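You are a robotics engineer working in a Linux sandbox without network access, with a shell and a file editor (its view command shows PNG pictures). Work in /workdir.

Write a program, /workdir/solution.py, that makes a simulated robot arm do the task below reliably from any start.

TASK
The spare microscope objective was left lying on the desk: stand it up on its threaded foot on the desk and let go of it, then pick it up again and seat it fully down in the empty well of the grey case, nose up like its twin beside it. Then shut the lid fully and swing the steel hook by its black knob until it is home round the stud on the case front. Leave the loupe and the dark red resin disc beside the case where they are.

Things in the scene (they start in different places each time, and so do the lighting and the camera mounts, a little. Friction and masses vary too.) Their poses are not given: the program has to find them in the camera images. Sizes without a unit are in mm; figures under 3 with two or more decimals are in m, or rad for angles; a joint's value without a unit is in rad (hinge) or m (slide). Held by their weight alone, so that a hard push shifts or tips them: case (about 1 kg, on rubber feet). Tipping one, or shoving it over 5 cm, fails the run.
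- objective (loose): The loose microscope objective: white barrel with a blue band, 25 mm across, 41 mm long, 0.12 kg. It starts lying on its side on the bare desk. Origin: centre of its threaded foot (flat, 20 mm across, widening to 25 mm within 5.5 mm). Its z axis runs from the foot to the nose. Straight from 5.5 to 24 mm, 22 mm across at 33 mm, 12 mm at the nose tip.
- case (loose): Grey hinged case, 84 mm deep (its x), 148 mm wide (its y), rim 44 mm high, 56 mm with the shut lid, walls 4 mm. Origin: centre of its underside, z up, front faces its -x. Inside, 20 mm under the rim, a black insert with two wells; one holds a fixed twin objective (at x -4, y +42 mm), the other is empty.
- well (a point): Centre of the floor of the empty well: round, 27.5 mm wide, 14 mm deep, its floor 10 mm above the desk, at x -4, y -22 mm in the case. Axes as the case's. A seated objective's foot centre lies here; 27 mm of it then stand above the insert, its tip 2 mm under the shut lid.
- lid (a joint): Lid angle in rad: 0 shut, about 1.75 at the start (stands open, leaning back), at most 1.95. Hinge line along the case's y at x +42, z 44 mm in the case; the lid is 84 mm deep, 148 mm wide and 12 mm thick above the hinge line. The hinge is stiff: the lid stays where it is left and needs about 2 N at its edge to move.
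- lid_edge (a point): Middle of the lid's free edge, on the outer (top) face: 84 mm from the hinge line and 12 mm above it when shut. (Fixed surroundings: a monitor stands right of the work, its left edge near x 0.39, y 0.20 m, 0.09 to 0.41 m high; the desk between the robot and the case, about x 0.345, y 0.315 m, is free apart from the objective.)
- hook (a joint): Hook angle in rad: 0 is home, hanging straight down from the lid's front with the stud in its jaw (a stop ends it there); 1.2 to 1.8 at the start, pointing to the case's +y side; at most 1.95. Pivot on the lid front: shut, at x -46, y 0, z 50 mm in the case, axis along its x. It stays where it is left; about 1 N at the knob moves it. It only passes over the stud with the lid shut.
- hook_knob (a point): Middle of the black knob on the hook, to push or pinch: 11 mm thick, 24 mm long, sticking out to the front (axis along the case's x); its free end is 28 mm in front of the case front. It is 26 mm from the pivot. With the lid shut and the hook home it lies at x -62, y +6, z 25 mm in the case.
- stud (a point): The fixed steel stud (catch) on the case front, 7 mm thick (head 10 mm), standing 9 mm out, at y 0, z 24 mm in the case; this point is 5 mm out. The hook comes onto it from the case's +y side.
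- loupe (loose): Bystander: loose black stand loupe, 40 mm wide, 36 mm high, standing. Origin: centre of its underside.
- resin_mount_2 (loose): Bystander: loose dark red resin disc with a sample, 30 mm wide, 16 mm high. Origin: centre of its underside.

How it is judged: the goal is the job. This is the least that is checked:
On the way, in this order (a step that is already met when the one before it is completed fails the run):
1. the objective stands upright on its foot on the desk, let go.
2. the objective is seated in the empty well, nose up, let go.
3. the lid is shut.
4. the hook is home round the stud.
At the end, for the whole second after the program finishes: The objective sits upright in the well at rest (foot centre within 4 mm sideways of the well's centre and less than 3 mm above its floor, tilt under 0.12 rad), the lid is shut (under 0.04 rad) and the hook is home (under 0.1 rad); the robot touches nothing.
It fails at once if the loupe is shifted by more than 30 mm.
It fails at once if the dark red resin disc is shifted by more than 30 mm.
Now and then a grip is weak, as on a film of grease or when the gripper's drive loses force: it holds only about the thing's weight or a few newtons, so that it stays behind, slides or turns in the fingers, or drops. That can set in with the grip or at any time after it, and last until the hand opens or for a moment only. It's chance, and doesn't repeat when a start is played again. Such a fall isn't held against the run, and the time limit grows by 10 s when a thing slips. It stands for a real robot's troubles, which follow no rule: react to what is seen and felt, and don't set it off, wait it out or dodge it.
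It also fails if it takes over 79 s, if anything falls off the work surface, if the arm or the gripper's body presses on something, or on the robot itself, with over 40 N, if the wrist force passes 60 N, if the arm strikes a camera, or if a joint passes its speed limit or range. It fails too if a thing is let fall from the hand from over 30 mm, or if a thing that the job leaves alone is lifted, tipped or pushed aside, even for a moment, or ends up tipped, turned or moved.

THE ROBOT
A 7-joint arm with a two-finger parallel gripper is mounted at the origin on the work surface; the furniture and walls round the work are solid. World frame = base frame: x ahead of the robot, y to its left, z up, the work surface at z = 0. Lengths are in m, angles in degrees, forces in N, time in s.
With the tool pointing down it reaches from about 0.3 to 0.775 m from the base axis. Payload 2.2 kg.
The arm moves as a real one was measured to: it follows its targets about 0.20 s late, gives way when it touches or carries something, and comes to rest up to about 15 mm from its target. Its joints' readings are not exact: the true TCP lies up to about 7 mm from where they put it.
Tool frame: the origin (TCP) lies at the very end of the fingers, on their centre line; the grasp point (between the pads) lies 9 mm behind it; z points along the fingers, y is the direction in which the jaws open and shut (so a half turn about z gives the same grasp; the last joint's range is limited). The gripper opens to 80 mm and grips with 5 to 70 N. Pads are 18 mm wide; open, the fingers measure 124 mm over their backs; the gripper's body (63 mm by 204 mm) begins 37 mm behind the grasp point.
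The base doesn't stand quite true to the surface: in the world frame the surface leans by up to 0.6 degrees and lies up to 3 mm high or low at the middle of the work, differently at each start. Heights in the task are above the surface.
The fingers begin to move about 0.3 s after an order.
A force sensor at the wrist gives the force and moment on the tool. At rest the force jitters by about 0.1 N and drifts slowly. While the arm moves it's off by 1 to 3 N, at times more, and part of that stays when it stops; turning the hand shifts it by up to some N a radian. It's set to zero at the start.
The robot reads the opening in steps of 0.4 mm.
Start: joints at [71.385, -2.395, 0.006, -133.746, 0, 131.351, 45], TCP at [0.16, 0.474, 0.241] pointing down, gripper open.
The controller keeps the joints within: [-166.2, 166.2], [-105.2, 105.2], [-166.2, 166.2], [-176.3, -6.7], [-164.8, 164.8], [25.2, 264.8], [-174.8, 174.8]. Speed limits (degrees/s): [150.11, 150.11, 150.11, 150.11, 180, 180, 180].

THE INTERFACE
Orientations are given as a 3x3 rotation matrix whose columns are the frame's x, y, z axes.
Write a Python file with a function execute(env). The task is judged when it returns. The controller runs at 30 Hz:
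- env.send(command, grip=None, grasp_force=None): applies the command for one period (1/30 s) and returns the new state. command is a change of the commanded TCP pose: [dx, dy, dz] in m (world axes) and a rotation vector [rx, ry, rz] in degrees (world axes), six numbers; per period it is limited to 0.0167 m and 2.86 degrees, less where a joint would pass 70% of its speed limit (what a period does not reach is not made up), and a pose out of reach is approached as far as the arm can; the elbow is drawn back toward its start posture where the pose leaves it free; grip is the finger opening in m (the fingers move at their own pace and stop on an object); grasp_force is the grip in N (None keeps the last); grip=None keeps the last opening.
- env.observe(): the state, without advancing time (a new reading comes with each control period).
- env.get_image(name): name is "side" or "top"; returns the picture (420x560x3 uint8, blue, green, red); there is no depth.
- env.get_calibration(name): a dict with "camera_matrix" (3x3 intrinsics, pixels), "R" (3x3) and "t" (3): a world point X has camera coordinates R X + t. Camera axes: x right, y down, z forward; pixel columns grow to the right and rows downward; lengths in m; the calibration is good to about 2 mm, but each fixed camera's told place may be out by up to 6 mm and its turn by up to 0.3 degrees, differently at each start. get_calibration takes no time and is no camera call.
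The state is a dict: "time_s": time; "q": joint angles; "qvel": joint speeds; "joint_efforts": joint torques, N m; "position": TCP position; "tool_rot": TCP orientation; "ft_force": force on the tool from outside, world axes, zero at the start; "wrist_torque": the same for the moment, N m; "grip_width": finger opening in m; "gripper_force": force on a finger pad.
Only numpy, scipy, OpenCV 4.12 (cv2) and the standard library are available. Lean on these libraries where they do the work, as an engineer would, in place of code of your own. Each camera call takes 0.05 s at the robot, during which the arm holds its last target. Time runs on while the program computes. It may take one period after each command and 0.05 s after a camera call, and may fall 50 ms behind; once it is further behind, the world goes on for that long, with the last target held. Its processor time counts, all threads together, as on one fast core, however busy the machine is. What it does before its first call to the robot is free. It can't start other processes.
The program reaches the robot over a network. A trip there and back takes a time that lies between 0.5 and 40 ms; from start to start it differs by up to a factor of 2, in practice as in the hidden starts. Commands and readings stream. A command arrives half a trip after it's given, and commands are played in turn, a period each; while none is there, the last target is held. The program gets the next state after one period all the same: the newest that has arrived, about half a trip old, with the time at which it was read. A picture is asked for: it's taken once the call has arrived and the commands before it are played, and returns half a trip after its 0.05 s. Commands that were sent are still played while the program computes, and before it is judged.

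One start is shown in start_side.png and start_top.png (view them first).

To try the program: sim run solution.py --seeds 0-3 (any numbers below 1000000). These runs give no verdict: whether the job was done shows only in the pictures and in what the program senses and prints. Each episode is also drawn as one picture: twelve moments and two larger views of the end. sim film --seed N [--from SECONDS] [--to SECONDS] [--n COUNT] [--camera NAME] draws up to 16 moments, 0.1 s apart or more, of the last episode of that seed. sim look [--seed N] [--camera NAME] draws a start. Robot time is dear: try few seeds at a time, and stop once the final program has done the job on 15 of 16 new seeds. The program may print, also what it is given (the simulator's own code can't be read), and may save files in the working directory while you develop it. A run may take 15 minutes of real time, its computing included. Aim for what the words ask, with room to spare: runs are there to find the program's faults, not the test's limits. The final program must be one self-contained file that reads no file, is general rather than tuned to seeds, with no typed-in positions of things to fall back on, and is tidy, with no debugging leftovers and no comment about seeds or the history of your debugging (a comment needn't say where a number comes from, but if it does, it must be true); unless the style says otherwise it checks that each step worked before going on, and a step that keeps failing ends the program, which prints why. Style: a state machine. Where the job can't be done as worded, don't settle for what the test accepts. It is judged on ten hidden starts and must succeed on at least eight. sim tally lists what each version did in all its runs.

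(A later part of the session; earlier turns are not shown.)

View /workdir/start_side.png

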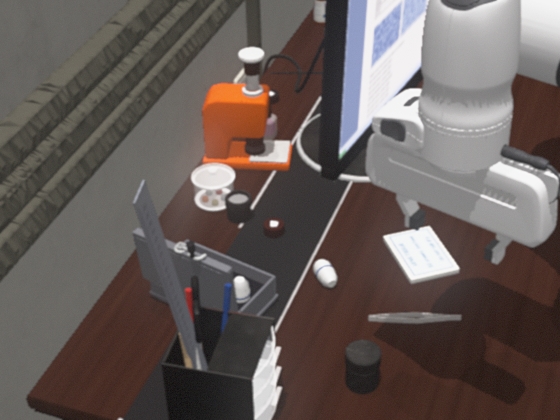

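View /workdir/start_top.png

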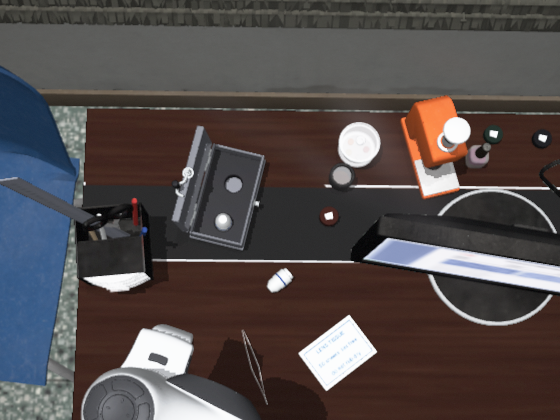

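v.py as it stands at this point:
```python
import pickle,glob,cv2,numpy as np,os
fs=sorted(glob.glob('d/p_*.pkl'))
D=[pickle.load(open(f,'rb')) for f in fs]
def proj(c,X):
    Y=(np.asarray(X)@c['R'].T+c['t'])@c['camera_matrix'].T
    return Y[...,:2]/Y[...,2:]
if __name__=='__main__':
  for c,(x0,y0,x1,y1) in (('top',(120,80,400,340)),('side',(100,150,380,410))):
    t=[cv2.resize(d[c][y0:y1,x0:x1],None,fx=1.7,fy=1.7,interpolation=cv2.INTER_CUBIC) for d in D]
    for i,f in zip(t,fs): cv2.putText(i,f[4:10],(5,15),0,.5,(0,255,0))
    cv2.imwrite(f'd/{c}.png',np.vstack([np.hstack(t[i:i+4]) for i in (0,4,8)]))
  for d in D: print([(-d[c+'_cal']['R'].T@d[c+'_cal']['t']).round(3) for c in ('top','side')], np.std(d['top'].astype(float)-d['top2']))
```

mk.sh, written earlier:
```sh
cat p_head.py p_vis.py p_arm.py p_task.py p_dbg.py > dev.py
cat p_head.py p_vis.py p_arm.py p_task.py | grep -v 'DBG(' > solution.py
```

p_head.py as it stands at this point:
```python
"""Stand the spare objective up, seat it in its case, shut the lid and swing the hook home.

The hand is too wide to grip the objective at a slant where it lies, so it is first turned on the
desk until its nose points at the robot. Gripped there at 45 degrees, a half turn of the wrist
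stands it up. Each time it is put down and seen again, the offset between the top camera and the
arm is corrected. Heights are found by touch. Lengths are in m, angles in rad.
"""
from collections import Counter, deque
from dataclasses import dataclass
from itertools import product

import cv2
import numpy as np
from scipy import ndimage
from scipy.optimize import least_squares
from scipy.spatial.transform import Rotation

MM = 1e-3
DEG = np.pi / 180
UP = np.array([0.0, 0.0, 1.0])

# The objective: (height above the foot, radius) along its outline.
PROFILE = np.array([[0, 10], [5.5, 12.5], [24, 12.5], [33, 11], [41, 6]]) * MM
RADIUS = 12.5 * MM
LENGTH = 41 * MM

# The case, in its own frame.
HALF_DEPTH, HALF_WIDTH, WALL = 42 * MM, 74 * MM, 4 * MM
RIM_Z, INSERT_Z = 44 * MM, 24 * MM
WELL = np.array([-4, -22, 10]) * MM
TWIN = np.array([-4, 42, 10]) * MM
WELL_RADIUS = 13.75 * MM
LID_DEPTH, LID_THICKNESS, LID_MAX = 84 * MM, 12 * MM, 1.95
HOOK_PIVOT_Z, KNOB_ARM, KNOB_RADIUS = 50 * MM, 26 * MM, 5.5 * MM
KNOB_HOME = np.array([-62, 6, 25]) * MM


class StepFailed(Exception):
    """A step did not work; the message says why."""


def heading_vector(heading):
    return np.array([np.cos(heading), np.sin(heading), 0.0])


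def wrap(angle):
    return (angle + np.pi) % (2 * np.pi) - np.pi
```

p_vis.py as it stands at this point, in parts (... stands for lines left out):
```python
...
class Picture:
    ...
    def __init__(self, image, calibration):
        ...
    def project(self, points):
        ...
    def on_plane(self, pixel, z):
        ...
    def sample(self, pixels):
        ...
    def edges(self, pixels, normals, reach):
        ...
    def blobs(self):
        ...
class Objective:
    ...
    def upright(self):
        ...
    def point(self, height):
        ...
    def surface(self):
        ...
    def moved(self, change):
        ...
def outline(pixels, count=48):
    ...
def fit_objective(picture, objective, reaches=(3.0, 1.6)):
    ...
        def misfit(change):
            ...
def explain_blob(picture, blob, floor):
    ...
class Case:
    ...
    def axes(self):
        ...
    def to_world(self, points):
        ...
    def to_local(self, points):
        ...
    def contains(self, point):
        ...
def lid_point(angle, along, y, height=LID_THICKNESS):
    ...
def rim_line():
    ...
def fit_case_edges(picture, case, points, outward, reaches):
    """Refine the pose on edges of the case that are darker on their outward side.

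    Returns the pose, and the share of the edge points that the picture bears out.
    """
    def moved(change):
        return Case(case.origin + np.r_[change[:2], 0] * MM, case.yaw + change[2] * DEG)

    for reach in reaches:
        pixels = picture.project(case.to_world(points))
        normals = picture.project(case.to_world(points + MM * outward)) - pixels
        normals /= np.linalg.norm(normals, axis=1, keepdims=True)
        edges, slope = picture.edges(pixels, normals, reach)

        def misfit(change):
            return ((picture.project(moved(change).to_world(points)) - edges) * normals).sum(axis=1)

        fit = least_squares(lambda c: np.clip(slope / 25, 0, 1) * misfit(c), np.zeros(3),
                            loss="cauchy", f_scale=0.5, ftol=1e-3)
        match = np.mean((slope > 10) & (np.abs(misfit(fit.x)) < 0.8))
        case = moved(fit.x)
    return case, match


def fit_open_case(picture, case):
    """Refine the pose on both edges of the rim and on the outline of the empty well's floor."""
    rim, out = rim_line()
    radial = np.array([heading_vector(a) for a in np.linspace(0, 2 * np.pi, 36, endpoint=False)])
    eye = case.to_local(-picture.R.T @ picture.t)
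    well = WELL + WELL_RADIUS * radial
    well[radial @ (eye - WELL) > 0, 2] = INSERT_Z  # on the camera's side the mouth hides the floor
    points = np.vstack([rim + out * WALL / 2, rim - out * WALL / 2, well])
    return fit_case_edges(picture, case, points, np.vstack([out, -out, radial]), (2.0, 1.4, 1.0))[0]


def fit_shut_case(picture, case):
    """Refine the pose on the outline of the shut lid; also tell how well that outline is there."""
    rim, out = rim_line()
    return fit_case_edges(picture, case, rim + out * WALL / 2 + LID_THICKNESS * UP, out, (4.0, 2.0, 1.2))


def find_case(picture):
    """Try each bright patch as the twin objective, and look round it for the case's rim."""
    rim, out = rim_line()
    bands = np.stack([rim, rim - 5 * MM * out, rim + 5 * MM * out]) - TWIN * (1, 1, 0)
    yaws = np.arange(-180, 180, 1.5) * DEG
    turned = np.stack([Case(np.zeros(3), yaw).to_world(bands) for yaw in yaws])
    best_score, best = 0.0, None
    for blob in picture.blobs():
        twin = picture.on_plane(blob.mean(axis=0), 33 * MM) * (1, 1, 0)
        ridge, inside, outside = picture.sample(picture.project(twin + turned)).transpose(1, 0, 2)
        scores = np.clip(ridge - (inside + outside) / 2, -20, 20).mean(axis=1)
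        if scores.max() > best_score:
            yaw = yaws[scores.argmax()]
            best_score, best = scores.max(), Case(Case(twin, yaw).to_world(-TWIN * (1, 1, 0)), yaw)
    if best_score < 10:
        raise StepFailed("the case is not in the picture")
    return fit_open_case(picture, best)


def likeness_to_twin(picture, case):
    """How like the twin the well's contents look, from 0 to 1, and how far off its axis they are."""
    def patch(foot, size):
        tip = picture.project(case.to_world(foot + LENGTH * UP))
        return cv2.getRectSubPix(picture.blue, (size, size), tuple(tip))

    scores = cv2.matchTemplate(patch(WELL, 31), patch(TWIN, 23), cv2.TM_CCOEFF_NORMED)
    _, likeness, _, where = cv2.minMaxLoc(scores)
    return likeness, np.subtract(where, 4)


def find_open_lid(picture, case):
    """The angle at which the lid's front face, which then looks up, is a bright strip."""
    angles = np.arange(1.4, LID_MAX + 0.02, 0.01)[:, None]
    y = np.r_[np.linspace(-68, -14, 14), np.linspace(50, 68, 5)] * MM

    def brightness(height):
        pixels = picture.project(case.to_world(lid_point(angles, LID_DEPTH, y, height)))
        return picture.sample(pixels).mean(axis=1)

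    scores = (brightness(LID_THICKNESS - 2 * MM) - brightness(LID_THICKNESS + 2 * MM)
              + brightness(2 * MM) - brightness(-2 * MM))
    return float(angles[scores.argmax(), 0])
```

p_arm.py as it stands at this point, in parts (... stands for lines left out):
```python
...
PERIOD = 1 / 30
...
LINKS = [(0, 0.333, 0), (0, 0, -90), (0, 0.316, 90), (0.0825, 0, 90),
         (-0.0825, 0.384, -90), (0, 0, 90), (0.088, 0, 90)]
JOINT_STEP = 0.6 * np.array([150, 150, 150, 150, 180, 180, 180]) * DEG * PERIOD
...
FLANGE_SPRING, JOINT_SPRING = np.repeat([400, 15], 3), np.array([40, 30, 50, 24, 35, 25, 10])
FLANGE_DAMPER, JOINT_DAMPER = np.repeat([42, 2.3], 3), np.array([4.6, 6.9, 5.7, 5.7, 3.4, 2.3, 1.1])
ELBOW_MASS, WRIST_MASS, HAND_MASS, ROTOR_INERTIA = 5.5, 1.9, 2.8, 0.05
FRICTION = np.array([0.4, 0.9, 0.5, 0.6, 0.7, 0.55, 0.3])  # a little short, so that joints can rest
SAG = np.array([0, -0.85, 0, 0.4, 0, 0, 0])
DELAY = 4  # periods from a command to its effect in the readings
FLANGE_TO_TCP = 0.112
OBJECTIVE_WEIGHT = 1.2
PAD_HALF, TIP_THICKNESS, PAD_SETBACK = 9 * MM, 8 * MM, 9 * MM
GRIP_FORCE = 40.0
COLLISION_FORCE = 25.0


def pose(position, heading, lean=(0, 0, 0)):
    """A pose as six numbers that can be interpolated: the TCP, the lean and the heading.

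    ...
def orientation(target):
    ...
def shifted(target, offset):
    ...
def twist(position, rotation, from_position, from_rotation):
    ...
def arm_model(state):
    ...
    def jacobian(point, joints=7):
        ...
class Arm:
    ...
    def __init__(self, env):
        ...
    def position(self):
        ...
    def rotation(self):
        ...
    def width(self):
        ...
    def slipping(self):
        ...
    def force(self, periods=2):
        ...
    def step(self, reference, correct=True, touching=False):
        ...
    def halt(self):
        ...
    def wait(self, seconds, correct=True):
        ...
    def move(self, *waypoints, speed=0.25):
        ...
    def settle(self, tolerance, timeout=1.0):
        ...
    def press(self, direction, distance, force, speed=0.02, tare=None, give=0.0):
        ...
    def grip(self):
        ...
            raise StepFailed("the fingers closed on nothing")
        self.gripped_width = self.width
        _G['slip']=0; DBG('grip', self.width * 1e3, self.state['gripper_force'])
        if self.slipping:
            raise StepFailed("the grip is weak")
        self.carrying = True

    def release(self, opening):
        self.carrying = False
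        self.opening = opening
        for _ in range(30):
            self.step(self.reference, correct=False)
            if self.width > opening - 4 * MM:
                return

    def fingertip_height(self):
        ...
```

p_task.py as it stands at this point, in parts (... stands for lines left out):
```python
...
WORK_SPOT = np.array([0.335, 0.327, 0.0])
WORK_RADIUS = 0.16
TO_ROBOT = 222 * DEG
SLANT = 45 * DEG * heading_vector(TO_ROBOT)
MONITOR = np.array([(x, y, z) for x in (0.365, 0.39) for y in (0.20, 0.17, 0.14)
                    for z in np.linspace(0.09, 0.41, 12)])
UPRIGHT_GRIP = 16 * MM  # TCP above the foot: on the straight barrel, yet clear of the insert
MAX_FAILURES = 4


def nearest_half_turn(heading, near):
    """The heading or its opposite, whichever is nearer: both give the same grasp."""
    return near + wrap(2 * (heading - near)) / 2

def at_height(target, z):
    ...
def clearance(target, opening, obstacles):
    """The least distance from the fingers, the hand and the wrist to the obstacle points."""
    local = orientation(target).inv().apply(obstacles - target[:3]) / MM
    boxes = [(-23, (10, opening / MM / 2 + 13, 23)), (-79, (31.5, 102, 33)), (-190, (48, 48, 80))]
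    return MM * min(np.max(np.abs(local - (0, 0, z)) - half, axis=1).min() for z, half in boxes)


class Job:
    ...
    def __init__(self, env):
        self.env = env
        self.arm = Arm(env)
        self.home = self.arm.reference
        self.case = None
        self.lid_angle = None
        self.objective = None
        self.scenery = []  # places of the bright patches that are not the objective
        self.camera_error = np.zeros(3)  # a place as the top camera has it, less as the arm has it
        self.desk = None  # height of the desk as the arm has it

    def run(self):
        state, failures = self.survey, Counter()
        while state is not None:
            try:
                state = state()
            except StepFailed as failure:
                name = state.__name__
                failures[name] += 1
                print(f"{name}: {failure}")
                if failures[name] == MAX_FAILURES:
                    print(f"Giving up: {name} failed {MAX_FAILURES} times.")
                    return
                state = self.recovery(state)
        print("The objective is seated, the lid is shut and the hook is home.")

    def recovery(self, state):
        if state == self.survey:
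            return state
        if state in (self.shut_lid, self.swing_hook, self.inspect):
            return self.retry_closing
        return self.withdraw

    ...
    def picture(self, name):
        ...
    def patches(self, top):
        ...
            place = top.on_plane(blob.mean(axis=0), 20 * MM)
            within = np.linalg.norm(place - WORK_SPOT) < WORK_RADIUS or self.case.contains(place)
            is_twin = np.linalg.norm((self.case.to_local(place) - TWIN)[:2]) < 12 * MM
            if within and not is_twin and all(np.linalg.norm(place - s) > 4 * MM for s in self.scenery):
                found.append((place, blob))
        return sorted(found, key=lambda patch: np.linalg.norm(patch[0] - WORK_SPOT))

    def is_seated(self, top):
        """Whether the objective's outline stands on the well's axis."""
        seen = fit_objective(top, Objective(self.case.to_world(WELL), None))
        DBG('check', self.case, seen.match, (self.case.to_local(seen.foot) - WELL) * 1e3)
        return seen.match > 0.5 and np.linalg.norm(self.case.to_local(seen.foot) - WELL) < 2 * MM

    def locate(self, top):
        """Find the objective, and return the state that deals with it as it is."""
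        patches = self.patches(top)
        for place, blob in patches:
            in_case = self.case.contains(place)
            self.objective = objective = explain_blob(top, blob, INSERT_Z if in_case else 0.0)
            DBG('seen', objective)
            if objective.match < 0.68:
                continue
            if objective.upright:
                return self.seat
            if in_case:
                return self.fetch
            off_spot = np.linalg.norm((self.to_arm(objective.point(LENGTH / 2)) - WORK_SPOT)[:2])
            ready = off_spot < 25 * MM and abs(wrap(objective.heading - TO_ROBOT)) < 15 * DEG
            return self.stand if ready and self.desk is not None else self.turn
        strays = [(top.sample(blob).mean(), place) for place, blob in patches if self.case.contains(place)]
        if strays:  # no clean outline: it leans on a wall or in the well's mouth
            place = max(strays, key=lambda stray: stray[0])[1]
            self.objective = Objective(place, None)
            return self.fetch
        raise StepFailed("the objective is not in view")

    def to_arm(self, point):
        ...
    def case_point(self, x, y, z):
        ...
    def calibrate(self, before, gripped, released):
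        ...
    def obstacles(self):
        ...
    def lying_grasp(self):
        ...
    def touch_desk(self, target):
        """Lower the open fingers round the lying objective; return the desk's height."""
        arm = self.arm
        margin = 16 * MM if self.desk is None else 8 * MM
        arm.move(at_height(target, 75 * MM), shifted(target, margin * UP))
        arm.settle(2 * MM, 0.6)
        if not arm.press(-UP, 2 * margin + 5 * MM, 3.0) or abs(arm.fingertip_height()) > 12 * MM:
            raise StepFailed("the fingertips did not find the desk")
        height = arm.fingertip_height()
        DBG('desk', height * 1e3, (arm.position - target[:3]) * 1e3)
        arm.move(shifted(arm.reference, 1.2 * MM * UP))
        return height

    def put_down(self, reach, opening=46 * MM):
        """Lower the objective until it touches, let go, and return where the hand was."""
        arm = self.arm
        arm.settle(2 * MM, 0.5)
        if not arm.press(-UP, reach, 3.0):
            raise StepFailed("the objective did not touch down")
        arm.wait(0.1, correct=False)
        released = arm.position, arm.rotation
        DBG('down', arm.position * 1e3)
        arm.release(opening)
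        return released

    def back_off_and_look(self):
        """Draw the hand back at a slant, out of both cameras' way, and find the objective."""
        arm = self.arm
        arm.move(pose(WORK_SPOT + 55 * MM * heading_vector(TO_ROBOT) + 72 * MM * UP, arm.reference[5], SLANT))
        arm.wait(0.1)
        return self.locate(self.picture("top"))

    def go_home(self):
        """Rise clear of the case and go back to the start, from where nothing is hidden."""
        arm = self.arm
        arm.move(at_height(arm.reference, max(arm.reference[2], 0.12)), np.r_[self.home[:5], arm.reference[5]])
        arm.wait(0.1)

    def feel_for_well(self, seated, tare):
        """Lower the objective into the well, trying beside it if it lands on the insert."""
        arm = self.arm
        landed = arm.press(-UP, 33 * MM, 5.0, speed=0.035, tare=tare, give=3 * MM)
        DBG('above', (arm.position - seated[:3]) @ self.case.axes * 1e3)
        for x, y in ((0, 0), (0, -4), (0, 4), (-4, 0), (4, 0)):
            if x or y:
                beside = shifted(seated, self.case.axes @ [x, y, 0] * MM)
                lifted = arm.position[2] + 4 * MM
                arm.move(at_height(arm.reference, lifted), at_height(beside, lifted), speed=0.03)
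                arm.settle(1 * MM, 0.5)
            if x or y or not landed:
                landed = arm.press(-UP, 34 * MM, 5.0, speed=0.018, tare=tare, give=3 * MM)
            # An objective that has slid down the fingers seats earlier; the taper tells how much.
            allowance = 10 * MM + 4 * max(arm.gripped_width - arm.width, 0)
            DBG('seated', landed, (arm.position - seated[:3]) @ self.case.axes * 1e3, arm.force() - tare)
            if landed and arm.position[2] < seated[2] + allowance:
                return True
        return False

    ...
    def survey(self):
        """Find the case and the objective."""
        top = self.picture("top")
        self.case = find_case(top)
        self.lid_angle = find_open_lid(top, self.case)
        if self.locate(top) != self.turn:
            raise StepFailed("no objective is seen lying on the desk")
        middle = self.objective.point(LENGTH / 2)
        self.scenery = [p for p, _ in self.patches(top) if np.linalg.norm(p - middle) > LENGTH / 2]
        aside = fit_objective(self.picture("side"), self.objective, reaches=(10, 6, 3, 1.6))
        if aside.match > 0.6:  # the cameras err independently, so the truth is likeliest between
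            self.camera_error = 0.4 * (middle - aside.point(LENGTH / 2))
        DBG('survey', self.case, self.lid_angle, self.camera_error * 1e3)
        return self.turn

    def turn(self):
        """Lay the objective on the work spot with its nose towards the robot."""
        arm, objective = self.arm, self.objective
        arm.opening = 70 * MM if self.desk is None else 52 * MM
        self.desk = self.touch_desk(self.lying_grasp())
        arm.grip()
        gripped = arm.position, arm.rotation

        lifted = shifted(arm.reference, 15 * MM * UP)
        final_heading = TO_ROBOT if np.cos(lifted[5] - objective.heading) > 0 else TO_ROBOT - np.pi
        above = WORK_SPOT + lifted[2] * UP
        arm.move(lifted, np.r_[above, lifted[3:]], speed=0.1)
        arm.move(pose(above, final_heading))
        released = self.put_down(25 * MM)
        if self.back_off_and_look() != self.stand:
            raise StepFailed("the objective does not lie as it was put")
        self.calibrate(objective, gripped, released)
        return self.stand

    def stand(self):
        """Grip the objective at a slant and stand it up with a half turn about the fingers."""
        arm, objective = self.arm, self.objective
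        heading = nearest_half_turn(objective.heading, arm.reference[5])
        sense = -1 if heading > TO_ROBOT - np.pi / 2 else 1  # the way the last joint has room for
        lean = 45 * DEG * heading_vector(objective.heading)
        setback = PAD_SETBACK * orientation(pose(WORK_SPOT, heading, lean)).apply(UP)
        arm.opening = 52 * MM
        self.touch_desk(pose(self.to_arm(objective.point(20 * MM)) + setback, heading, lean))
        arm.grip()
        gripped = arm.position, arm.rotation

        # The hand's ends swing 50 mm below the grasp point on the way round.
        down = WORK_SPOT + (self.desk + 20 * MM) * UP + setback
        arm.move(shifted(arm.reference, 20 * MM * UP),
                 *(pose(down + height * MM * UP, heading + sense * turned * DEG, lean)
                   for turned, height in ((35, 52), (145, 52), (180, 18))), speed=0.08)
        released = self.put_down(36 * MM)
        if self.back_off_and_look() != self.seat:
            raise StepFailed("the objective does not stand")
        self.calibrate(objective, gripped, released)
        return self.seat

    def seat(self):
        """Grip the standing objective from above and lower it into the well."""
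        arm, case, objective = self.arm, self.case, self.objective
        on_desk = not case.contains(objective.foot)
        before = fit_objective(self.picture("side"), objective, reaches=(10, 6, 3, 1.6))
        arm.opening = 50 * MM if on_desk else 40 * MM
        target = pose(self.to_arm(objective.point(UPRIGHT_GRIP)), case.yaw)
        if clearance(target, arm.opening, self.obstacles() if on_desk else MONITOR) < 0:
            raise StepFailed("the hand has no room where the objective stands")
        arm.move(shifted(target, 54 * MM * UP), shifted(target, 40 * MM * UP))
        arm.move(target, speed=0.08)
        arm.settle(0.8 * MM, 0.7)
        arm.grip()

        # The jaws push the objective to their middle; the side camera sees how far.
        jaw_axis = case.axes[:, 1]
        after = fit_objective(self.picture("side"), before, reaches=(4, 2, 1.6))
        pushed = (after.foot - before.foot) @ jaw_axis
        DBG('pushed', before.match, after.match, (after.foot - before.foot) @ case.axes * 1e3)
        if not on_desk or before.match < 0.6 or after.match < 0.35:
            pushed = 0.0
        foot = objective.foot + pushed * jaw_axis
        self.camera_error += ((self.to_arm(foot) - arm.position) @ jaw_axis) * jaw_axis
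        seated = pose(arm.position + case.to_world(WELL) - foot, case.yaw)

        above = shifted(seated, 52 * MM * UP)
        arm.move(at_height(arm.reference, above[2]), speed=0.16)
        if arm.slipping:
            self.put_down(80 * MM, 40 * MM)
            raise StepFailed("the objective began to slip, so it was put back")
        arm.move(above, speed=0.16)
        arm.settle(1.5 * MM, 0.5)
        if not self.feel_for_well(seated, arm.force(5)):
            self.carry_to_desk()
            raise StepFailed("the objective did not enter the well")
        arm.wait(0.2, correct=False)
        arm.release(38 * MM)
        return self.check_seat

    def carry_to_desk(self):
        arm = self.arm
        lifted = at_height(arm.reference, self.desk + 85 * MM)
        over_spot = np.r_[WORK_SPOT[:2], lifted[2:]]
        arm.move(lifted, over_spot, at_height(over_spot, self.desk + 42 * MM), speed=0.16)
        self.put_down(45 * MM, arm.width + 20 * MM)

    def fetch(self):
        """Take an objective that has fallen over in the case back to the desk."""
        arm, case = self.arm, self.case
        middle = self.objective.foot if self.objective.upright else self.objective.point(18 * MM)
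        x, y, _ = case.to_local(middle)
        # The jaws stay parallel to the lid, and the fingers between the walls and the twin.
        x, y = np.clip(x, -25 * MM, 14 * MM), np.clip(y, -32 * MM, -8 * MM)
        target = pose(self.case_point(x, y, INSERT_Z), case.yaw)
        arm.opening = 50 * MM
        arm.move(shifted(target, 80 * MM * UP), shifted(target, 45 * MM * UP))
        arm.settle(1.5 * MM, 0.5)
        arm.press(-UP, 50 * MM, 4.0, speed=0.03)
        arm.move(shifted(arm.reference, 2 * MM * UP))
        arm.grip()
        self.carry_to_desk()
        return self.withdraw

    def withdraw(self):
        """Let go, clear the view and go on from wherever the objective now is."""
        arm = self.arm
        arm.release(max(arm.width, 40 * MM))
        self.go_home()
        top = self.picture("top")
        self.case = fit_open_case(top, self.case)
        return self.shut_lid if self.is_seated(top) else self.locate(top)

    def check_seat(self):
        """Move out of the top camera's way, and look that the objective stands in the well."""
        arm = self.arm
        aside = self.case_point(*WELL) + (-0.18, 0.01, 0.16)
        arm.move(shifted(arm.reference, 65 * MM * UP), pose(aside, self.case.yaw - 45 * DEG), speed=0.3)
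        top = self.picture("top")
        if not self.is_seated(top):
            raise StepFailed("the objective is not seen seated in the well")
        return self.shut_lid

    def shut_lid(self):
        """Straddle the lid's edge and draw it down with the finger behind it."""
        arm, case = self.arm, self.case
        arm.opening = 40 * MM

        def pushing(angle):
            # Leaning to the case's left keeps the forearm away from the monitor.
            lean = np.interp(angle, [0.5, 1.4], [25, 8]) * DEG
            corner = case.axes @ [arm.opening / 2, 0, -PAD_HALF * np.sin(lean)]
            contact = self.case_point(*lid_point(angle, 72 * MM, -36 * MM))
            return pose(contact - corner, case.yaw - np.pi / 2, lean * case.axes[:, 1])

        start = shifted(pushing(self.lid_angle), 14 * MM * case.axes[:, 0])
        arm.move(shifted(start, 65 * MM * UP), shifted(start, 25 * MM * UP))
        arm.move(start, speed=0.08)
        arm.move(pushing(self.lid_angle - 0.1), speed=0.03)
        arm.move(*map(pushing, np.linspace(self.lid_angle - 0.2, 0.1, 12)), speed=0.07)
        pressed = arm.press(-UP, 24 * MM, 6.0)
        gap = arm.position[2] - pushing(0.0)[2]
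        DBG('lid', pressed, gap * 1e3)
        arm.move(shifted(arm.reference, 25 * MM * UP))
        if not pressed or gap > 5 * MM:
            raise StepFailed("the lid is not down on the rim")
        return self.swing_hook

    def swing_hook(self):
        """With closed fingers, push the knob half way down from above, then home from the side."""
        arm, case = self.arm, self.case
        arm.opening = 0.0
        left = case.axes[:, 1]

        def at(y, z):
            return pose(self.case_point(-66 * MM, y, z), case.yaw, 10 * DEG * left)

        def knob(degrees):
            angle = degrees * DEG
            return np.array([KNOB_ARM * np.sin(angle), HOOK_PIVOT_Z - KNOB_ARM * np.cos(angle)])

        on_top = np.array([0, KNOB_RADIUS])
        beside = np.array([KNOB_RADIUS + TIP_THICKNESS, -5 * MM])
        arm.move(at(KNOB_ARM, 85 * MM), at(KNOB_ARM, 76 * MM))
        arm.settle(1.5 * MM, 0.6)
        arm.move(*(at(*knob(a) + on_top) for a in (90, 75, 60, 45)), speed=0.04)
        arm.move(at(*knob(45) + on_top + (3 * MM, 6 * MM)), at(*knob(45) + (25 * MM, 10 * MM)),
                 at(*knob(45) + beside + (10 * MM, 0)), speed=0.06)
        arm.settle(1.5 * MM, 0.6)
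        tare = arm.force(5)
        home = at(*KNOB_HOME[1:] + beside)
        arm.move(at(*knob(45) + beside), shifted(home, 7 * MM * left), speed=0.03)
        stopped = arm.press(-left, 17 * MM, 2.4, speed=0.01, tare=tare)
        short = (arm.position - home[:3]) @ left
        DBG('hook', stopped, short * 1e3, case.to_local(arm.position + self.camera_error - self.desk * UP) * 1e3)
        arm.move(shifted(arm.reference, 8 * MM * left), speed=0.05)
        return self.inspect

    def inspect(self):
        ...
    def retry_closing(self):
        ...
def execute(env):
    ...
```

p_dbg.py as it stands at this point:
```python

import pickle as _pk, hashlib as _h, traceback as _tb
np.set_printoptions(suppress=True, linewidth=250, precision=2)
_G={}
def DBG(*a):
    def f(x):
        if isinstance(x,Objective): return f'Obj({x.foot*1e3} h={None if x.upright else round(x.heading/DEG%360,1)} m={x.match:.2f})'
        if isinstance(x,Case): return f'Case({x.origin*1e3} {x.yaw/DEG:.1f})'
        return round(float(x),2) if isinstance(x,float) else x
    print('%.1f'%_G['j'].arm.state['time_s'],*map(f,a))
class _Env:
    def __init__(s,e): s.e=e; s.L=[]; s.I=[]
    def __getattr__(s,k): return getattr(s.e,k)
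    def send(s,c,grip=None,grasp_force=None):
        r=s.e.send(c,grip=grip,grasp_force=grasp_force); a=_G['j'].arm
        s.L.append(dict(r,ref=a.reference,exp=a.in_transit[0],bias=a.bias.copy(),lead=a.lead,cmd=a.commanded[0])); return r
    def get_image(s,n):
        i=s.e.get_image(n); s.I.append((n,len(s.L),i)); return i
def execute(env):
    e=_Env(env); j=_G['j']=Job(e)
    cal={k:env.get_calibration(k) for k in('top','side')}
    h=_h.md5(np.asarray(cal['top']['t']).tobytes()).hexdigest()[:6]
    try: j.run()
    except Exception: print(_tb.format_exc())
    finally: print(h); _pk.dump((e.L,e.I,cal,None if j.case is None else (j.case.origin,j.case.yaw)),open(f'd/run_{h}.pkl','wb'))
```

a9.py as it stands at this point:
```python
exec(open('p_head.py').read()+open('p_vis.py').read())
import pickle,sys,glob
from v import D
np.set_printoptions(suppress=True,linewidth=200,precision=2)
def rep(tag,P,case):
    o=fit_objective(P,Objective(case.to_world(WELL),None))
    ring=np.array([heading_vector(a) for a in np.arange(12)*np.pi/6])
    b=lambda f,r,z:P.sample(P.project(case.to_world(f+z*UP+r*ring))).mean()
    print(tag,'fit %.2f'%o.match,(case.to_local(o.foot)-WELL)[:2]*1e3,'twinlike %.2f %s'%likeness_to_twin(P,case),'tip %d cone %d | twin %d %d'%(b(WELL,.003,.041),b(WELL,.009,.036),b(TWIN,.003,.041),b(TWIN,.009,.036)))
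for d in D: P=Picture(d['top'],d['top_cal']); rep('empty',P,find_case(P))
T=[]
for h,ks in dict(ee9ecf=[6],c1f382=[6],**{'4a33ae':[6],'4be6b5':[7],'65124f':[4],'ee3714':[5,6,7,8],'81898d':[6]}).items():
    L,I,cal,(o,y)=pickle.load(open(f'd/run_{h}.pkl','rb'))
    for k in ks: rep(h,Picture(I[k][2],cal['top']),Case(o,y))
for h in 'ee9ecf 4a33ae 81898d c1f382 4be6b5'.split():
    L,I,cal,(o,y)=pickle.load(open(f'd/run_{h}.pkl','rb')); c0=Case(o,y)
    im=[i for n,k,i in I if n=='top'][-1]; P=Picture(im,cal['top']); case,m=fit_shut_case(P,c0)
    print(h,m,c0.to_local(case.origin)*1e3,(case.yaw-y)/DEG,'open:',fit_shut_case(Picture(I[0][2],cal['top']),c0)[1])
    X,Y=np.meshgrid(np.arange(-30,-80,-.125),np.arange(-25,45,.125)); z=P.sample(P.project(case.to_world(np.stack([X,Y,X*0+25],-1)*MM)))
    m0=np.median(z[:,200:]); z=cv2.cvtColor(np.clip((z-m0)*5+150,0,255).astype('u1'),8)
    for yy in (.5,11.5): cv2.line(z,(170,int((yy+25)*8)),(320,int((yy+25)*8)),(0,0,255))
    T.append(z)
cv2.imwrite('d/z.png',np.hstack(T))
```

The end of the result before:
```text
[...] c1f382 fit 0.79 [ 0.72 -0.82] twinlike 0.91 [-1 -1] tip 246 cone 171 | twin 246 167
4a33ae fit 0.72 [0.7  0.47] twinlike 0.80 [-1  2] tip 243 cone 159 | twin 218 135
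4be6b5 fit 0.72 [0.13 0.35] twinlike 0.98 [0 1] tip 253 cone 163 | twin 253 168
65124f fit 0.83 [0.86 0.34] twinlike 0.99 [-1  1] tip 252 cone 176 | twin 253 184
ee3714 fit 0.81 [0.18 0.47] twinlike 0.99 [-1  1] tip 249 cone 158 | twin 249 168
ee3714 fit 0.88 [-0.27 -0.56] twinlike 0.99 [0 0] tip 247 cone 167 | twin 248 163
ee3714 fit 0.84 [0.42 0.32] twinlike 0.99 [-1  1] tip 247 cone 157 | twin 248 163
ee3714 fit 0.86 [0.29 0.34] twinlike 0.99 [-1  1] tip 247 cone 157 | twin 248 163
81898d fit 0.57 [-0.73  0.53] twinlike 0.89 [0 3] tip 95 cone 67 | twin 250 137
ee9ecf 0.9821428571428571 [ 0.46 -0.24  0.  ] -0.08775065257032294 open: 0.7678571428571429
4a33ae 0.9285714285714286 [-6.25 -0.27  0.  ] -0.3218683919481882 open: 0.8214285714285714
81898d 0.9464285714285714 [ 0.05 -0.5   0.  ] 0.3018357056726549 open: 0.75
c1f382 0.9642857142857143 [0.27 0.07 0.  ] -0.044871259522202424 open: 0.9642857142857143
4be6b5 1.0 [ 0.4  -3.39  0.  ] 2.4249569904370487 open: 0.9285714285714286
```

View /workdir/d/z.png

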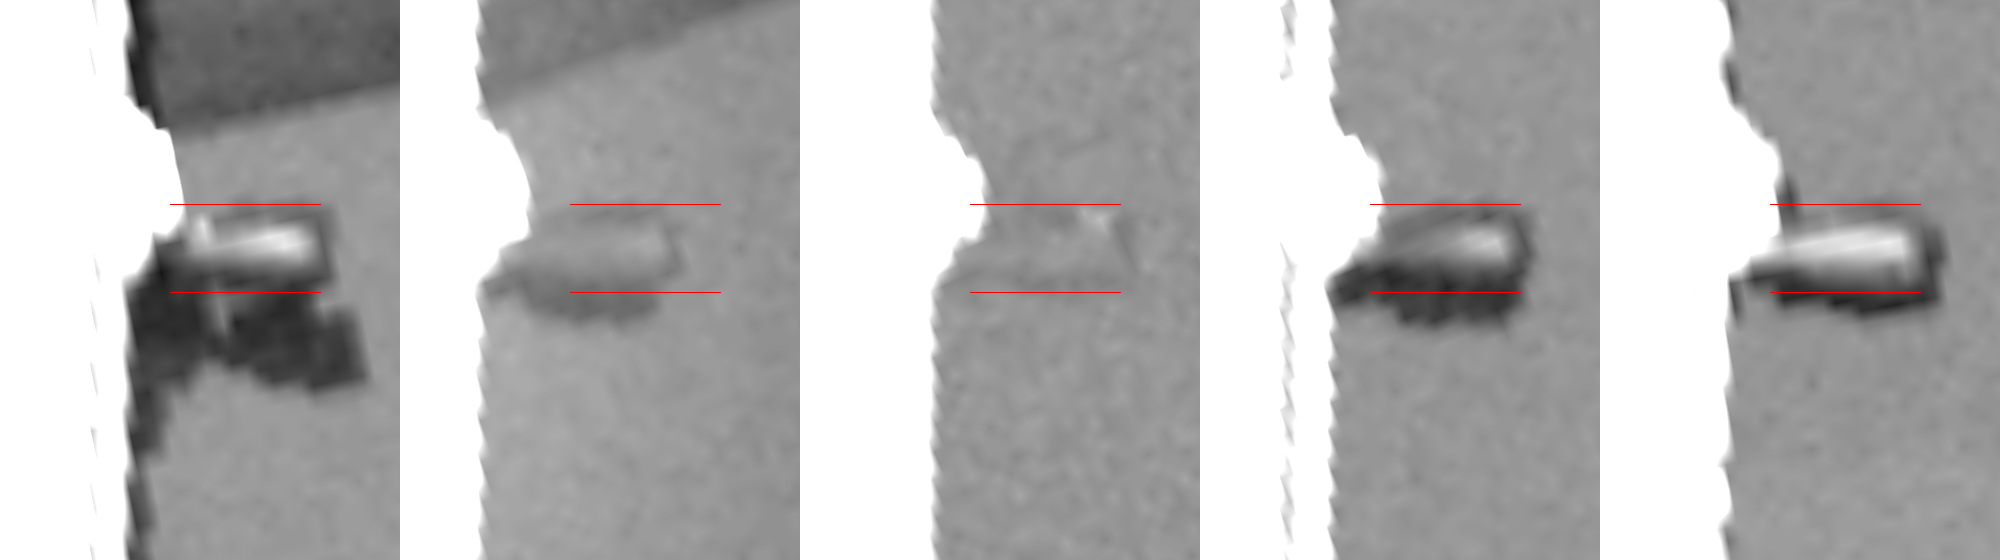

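```bash
cd /workdir; python3 - <<'E'
def rep(s,a,b):
    assert s.count(a)==1,(s.count(a),a); return s.replace(a,b)
s=open('p_head.py').read()
s=rep(s,'''    """A step did not work; the message says why."""
''','''    """A step did not work: why, and the state to go on with if that is already known."""

    def __init__(self, reason, then=None):
        super().__init__(reason)
        self.then = then
''')
open('p_head.py','w').write(s)

s=open('p_vis.py').read()
a=s.index('def likeness_to_twin'); b=s.index('def find_open_lid')
s=s[:a]+'''def nose_brightness(picture, case):
    """The darkest spot round a seated objective's nose: bare insert while the well is empty."""
    ring = np.array([heading_vector(a) for a in np.linspace(0, 2 * np.pi, 12, endpoint=False)])
    return picture.sample(picture.project(case.to_world(WELL + 36 * MM * UP + 9 * MM * ring))).min()


'''+s[b:]
s=rep(s,'''    """Refine the pose on edges of the case that are darker on their outward side.

    Returns the pose, and the share of the edge points that the picture bears out.
    """''','''    """Refine the pose on edges of the case that are darker on their outward side."""''')
s=rep(s,"        match = np.mean((slope > 10) & (np.abs(misfit(fit.x)) < 0.8))\n","")
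s=rep(s,"    return case, match\n","    return case\n"); s=rep(s,"(2.0, 1.4, 1.0))[0]","(2.0, 1.4, 1.0))")
a=s.index('def fit_shut_case'); b=s.index('def find_case')
s=s[:a]+'''def fit_shut_case(picture, case):
    """Refine the pose on the shut lid's sides and back; its front merges with the case's foot."""
    rim, out = rim_line()
    back = np.where(out[:, :1] < 0, (-1, 1, 1), 1)
    points = (rim + out * WALL / 2 + LID_THICKNESS * UP) * back
    return fit_case_edges(picture, case, points, out * back, (3.5, 2.0, 1.2))


'''+s[b:]
open('p_vis.py','w').write(s)

s=open('p_arm.py').read()
a=s.index('    def grip('); b=s.index('    def release(')
s=s[:a]+'''    def grip(self, rise=0.0):
        """Close the fingers, rising this far as they start, and check that they hold firmly."""
        opening = self.opening
        for _ in range(2):
            self.opening = 0.0
            self.move(shifted(self.reference, rise * UP))
            widths = deque(maxlen=4)
            for _ in range(45):
                self.step(self.reference, correct=False)
                widths.append(self.width)
                if len(widths) == 4 and np.ptp(widths) < 0.3 * MM and self.width < opening - 2 * MM:
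                    break
            if self.width < 15 * MM:
                raise StepFailed("the fingers closed on nothing")
            self.gripped_width = self.width
            _G['slip']=0; DBG('grip', self.width * 1e3, self.state['gripper_force'])
            if not self.slipping:
                self.carrying = True
                return
            self.release(opening)
            rise = 0.0
        raise StepFailed("the grip is weak")

'''+s[b:]
s=rep(s,"PAD_HALF, TIP_THICKNESS, PAD_SETBACK = 9 * MM, 8 * MM, 9 * MM\n","PAD_HALF, PAD_SETBACK = 9 * MM, 9 * MM\nTIP_THICKNESS, FINGER_THICKNESS = 8 * MM, 14 * MM  # at the very end, and behind the pad\n")
open('p_arm.py','w').write(s)

s=open('p_task.py').read()
s=rep(s,"MAX_FAILURES = 1" if "MAX_FAILURES = 1" in s else "MAX_FAILURES = 4","MAX_FAILURES = 3")
s=rep(s,"opening / MM / 2 + 13, 23","(opening / 2 + FINGER_THICKNESS) / MM, 23")
s=rep(s,"state = self.recovery(state)","state = failure.then or self.recovery(state)")
s=rep(s,"(self.shut_lid, self.swing_hook, self.inspect)","(self.shut_lid, self.swing_hook, self.retry_closing)")
s=rep(s,"        self.objective = None\n","        self.empty_well = None  # nose_brightness of the empty well\n        self.objective = None\n")
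s=rep(s,"        if self.locate(top) != self.turn:","        self.empty_well = nose_brightness(top, self.case)\n        if self.locate(top) != self.turn:")
a=s.index('    def is_seated'); b=s.index('    def locate')
s=s[:a]+'''    def is_seated(self, top):
        """Whether the objective's outline stands on the well's axis, with its nose above it."""
        seen = fit_objective(top, Objective(self.case.to_world(WELL), None))
        off_axis = np.linalg.norm(self.case.to_local(seen.foot) - WELL)
        has_nose = nose_brightness(top, self.case) > self.empty_well + 30
        DBG('check', self.case, seen.match, off_axis * 1e3, nose_brightness(top, self.case), self.empty_well)
        return has_nose and seen.match > 0.55 and off_axis < 2.2 * MM

'''+s[b:]
s=rep(s,'''until''','until') if False else s
s=rep(s,'''        height = arm.fingertip_height()
        DBG('desk', height * 1e3, (arm.position - target[:3]) * 1e3)
        arm.move(shifted(arm.reference, 1.2 * MM * UP))
        return height
''','''        DBG('desk', arm.fingertip_height() * 1e3, (arm.position - target[:3]) * 1e3)
        return arm.fingertip_height()
''')
s=s.replace("        arm.grip()\n        gripped =","        arm.grip(rise=1.2 * MM)\n        gripped =")
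s=rep(s,'''        if self.back_off_and_look() != self.stand:
            raise StepFailed("the objective does not lie as it was put")''','''        following = self.back_off_and_look()
        if following != self.stand:
            raise StepFailed("the objective does not lie as it was put", following)''')
s=rep(s,'''        if self.back_off_and_look() != self.seat:
            raise StepFailed("the objective does not stand")''','''        following = self.back_off_and_look()
        if following != self.seat:
            raise StepFailed("the objective does not stand", following)''')
s=rep(s,'''        arm.move(pose(WORK_SPOT + 55 * MM * heading_vector(TO_ROBOT) + 72 * MM * UP, arm.reference[5], SLANT))
''','''        place = WORK_SPOT + 55 * MM * heading_vector(TO_ROBOT) + 72 * MM * UP
        arm.move(pose(place, arm.reference[5], SLANT))
''')
s=rep(s,'''        arm.move(at_height(arm.reference, max(arm.reference[2], 0.12)), np.r_[self.home[:5], arm.reference[5]])
''','''        risen = at_height(arm.reference, max(arm.reference[2], 0.12))
        arm.move(risen, np.r_[self.home[:5], risen[5]], speed=0.32)
''')
s=rep(s,'''            self.carry_to_desk()
            raise StepFailed("the objective did not enter the well")
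        arm.wait(0.2, correct=False)
''','''            self.carry_to_desk(case.yaw)
            raise StepFailed("the objective did not enter the well")
        self.camera_error += ((seated[:3] - arm.position) @ jaw_axis) * jaw_axis
        arm.wait(0.2, correct=False)
''')
a=s.index('    def carry_to_desk'); b=s.index('    def fetch')
s=s[:a]+s[b:]
s=rep(s,'''    def feel_for_well(''','''    def carry_to_desk(self, heading):
        """Lift the objective out of the case and put it down on the work spot."""
        arm = self.arm
        lifted = at_height(arm.reference, self.desk + 85 * MM)
        over_spot = np.r_[WORK_SPOT[:2], lifted[2:]]
        arm.move(lifted, over_spot, pose(WORK_SPOT + (self.desk + 36 * MM) * UP, heading), speed=0.18)
        self.put_down(42 * MM, arm.width + 20 * MM, speed=0.03)

    def feel_for_well(''')
s=rep(s,"def put_down(self, reach, opening=46 * MM):","def put_down(self, reach, opening=46 * MM, speed=0.02):")
s=rep(s,"arm.press(-UP, reach, 3.0):","arm.press(-UP, reach, 3.0, speed):")
s=rep(s,"self.put_down(80 * MM, 40 * MM)","self.put_down(80 * MM, 40 * MM, speed=0.04)")
a=s.index('    def fetch'); b=s.index('    def check_seat')
s=s[:a]+'''    def fetch(self):
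        """Take an objective that has fallen over in the case back to the desk."""
        arm, case, objective = self.arm, self.case, self.objective
        x, y, _ = case.to_local(objective.point(18 * MM))
        # The jaws stay parallel to the lid, and the fingers between the walls and the twin.
        x, y = np.clip(x, -25 * MM, 14 * MM), np.clip(y, -30 * MM, -10 * MM)
        target = pose(self.case_point(x, y, INSERT_Z), case.yaw)
        arm.opening = 48 * MM
        arm.move(shifted(target, 80 * MM * UP), shifted(target, 36 * MM * UP))
        arm.settle(1.5 * MM, 0.5)
        arm.press(-UP, 42 * MM, 4.0, speed=0.035)
        arm.grip(rise=2 * MM)

        heading = case.yaw
        if not objective.upright:  # the jaws have squared it up, by its barrel or by its two ends
            square = case.yaw + (np.pi / 2 if arm.width > 33 * MM else 0.0)
            turned = TO_ROBOT - nearest_half_turn(square, objective.heading)
            heading = np.pi / 2 + wrap(case.yaw + turned - np.pi / 2)
        self.carry_to_desk(heading)
        arm.move(shifted(arm.reference, 40 * MM * UP))
        self.go_home()
        return self.look

    def withdraw(self):
        """Put down whatever is still held, and clear the view."""
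        arm = self.arm
        if arm.carrying:
            arm.press(-UP, 0.1, 3.0, speed=0.04)
        arm.release(min(max(arm.width + 10 * MM, 38 * MM), 80 * MM))
        self.go_home()
        return self.look

    def look(self):
        """Go on from wherever the case and the objective now are."""
        top = self.picture("top")
        self.case = fit_open_case(top, self.case)
        return self.shut_lid if self.is_seated(top) else self.locate(top)

'''+s[b:]
s=s.replace("        arm.move(shifted(arm.reference, 40 * MM * UP))\n","")
s=rep(s,'''        return self.swing_hook

''','''        self.lid_angle = 0.4  # a further try need only press it down again
        return self.swing_hook

''')
s=rep(s,"beside = np.array([KNOB_RADIUS + TIP_THICKNESS, -5 * MM])","beside = np.array([KNOB_RADIUS + FINGER_THICKNESS, -5 * MM])")
a=s.index("        arm.move(at(*knob(45) + on_top"); b=s.index('def execute')
s=s[:a]+'''        arm.move(at(*knob(45) + on_top + (3 * MM, 6 * MM)), at(*knob(45) + (28 * MM, 10 * MM)),
                 at(*knob(45) + beside + (7 * MM, 2 * MM)), speed=0.06)
        arm.settle(1.5 * MM, 0.6)
        tare = arm.force(5)
        home = at(*KNOB_HOME[1:] + beside)
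        arm.move(at(*knob(45) + beside + (0, 2 * MM)), shifted(home, 3 * MM * left), speed=0.025)
        stopped = arm.press(-left, 13 * MM, 2.5, speed=0.01, tare=tare)
        shortfall = (arm.position - home[:3]) @ left
        DBG('hook', stopped, shortfall * 1e3, (arm.force() - tare) @ left)
        arm.move(shifted(arm.reference, 8 * MM * left), speed=0.05)
        if not stopped or shortfall > 3 * MM:
            raise StepFailed("the hook did not come to its stop")
        self.go_home()
        return None

    def retry_closing(self):
        """Clear the view, and find the case again if the lid is down, in case it was pushed."""
        self.go_home()
        top = self.picture("top")
        refit = fit_open_case if self.is_seated(top) else fit_shut_case
        self.case = refit(top, self.case)
        return self.shut_lid


'''+s[b:]
open('p_task.py','w').write(s)
s=open('p_dbg.py').read()
s=s.replace("    try: j.run()\n","    try: j.run(); e.get_image('top')\n")
s=s.replace("        r=s.e.send(","""        if 'DROP' in globals():
            a=_G['j'].arm
            if not _G.get('t0') and a.carrying and DROP(a,_G['j']): _G['t0']=len(s.L); print('INJECT',a.position)
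            if _G.get('t0') and len(s.L)<_G['t0']+5: grip=0.032
        r=s.e.send(""")
open('p_dbg.py','w').write(s)
E
sh mk.sh; cat > a9.py <<'E'
exec(open('p_head.py').read()+open('p_vis.py').read())
import pickle
from v import D
np.set_printoptions(suppress=True,linewidth=200,precision=2)
print([int(nose_brightness(P,find_case(P))) for P in (Picture(d['top'],d['top_cal']) for d in D)])
for h,ks in dict(ee9ecf=[6],c1f382=[6],**{'4a33ae':[6],'4be6b5':[7],'65124f':[4],'ee3714':[5,6,7,8],'81898d':[6]}).items():
    L,I,cal,(o,y)=pickle.load(open(f'd/run_{h}.pkl','rb'))
    print(h,[int(nose_brightness(Picture(I[k][2],cal['top']),Case(o,y))) for k in [0]+ks])
for h in 'ee9ecf 4a33ae 81898d c1f382 4be6b5'.split():
    L,I,cal,(o,y)=pickle.load(open(f'd/run_{h}.pkl','rb')); c0=Case(o,y)
    P=Picture([i for n,k,i in I if n=='top'][-1],cal['top']); case=fit_shut_case(P,c0); print(h,c0.to_local(case.origin)*1e3,(case.yaw-y)/DEG,fit_objective(P,Objective(c0.to_world(WELL),None)).match)
E
python3 a9.py; sim run dev.py --seeds 13-16
```

```text
[28, 31, 24, 31, 42, 23, 35, 23, 31, 19, 22, 30]
ee9ecf [30, 137]
c1f382 [27, 153]
4a33ae [31, 124]
4be6b5 [27, 126]
65124f [31, 124]
ee3714 [23, 130, 135, 138, 138]
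81898d [23, 23]
ee9ecf [ 0.09 -0.26  0.  ] 0.47922022970580685 0.0
4a33ae [ 0.38 -0.51  0.  ] 0.5430257011889719 0.0
81898d [ 1.4  -0.51  0.  ] 0.2649554506889967 0.0
c1f382 [0.28 0.08 0.  ] 0.14927418973767687 0.0
4be6b5 [-0.34 -3.43  0.  ] 2.6424199004224844 0.0
seed 13: ran (48.82 s, 0.17 s of it while the program computed)
  peaks (forces smoothed over 0.04 s; joint_speed as a share of its limit): {'wrist_N': 10.82, 'joint_speed': 0.53}
  printed:
    0.0 seen Obj([331.92 330.78  -0.  ] h=None m=0.54)
    0.0 seen Obj([338.19 321.27  12.5 ] h=121.5 m=0.90)
    0.0 survey Case([499.9  402.71   0.  ] 70.9) 1.84 [2.98 1.73 0.  ]
    0.0 grasp 22.75 [ -6.82  -4.18 121.48]
    3.1 desk 3.16 [ 0.45 -0.35  2.66]
    4.0 grip 23.69 39.89
    6.9 SLIP 24.05 12.73
    7.7 down [336.24 326.64  12.87]
    9.8 seen Obj([353.09 325.37  12.5 ] h=223.7 m=0.92)
    9.8 calib [2.98 1.73 0.  ] update [-0.63 -4.81]
    11.9 desk 3.79 [ 0.47 -0.34  1.03]
    12.6 grip 23.69 40.0
    17.7 down [340.86 331.89  17.02]
    19.1 seen Obj([342.3  324.05  -0.  ] h=None m=0.95)
    19.1 calib [ 2.35 -3.08  0.  ] update [ 1.7  -2.18]
    22.7 grip 22.98 39.92
    22.7 pushed 0.74 0.55 [0.56 2.32 0.  ]
    26.5 SLIP 23.69 12.72
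    27.1 above [-0.8   0.6  17.81]
    28.4 seated True [ 0.51 -0.63  2.89] [-0.97 -1.36  5.17]
    30.5 check Case([499.9  402.71   0.  ] 70.9) 0.65 0.85 134.45479 39.956356
    37.4 lid True -1.55
    44.8 hook True -0.03 3.24
    The objective is seated, the lid is shut and the hook is home.
    8601b0
seed 14: ran (48.55 s, 0.08 s of it while the program computed)
  peaks (forces smoothed over 0.04 s; joint_speed as a share of its limit): {'wrist_N': 10.54, 'joint_speed': 0.58}
  printed:
    0.0 seen Obj([361.75 304.95  12.5 ] h=144.8 m=0.90)
    0.0 survey Case([491.06 398.33   0.  ] 80.6) 1.75 [-2.2   1.31  0.  ]
    0.0 grasp 19.93 [ -4.61  -6.54 144.81]
    3.2 desk 2.22 [-0.26  0.22  1.71]
    4.1 grip 23.34 39.73
    7.7 down [336.12 326.83   8.59]
    9.9 seen Obj([350.94 333.57  12.5 ] h=221.2 m=0.93)
    9.9 calib [-2.2   1.31  0.  ] update [ 0.03 -0.47]
    12.0 desk 2.37 [ 0.28 -0.22  0.41]
    12.8 grip 23.69 40.0
    17.8 down [340.98 331.83  16.86]
    19.2 seen Obj([335.48 327.69  -0.  ] h=None m=0.94)
    19.2 calib [-2.17  0.84  0.  ] update [ 0.13 -1.9 ]
    22.8 grip 23.34 39.99
    22.8 pushed 0.84 0.7 [0.51 2.71 0.  ]
    27.1 above [-0.9   0.58 17.84]
    28.2 seated True [-0.56 -0.75  1.82] [-0.31 -1.31  5.98]
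    30.3 check Case([491.06 398.33   0.  ] 80.6) 0.6 0.56 111.16154 36.60457
    37.1 lid True -0.06
    44.5 hook True -0.11 2.7
    The objective is seated, the lid is shut and the hook is home.
    22ad3f
seed 15: ran (49.31 s, 0.15 s of it while the program computed)
  peaks (forces smoothed over 0.04 s; joint_speed as a share of its limit): {'wrist_N': 11.3, 'joint_speed': 0.52}
  printed:
    0.0 seen Obj([358.59 281.81  12.5 ] h=131.7 m=0.86)
    0.0 survey Case([484.66 403.39   0.  ] 67.9) 1.73 [ 1.95 -2.17  0.  ]
    0.0 grasp 23.25 [ -5.98  -5.32 131.66]
    3.4 desk -0.99 [ 0.2  -0.03 -1.49]
    4.4 grip 23.34 39.95
    4.5 SLIP 23.69 16.84
    8.1 down [335.54 327.14   7.21]
    10.3 seen Obj([342.91 341.58  12.5 ] h=224.6 m=0.82)
    10.3 calib [ 1.95 -2.17  0.  ] update [-0.02 -0.71]
    12.3 desk 0.34 [ 0.79 -0.78  1.75]
    13.1 grip 23.69 39.99
    13.2 SLIP 24.05 16.85
    18.0 down [339.81 333.48  17.06]
    19.5 seen Obj([341.88 332.27  -0.  ] h=None m=0.95)
    19.5 calib [ 1.93 -2.88  0.  ] update [2.46 3.91]
    23.6 grip 22.98 39.98
    23.6 pushed 0.84 0.81 [1.06 6.5  0.  ]
    27.9 above [-0.7   0.44 17.6 ]
    29.3 seated True [ 0.32 -0.65  1.85] [-1.08 -1.67  5.33]
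    31.4 check Case([484.66 403.39   0.  ] 67.9) 0.57 0.98 136.91925 36.963768
    38.1 lid True 0.55
    45.3 hook True 0.61 2.66
    The objective is seated, the lid is shut and the hook is home.
    97ecfb
seed 16: ran (49.09 s, 0.17 s of it while the program computed)
  peaks (forces smoothed over 0.04 s; joint_speed as a share of its limit): {'wrist_N': 10.12, 'joint_speed': 0.53}
  printed:
    0.0 seen Obj([360.3  267.44  12.5 ] h=149.7 m=0.90)
    0.0 survey Case([477.08 388.13   0.  ] 72.4) 1.67 [-2.75  1.32  0.  ]
    0.0 grasp 8.1 [ -0.    -0.   149.71]
    3.5 desk 5.59 [-0.18  0.33 -0.83]
    4.4 grip 23.69 40.0
    8.2 down [336.22 326.69   6.87]
    10.4 seen Obj([343.43 321.08  12.5 ] h=221.6 m=0.90)
    10.4 calib [-2.75  1.32  0.  ] update [  1.12 -11.17]
    12.5 desk 5.5 [-0.56  0.36  0.33]
    13.2 grip 23.69 40.0
    18.2 down [340.21 332.27  21.51]
    19.6 seen Obj([334.13 316.85  -0.  ] h=None m=0.97)
    19.6 calib [-1.63 -9.85  0.  ] update [-0.75 -2.22]
    23.8 grip 22.98 39.93
    23.8 pushed 0.79 0.64 [0.86 3.54 0.  ]
    28.0 above [-0.63  0.63 17.56]
    29.2 seated True [-0.   -0.02  0.66] [-1.54 -0.11  5.41]
    31.2 check Case([477.08 388.13   0.  ] 72.4) 0.79 1.18 141.49683 29.72167
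    37.8 lid True -1.4
    45.2 hook True 0.09 2.99
    The objective is seated, the lid is shut and the hook is home.
    42969e
seed 13 drawn, picture: /workdir/pics/film_28_13.png
seed 14 drawn, picture: /workdir/pics/film_28_14.png
seed 15 drawn, picture: /workdir/pics/film_28_15.png
seed 16 drawn, picture: /workdir/pics/film_28_16.png
4 run
```

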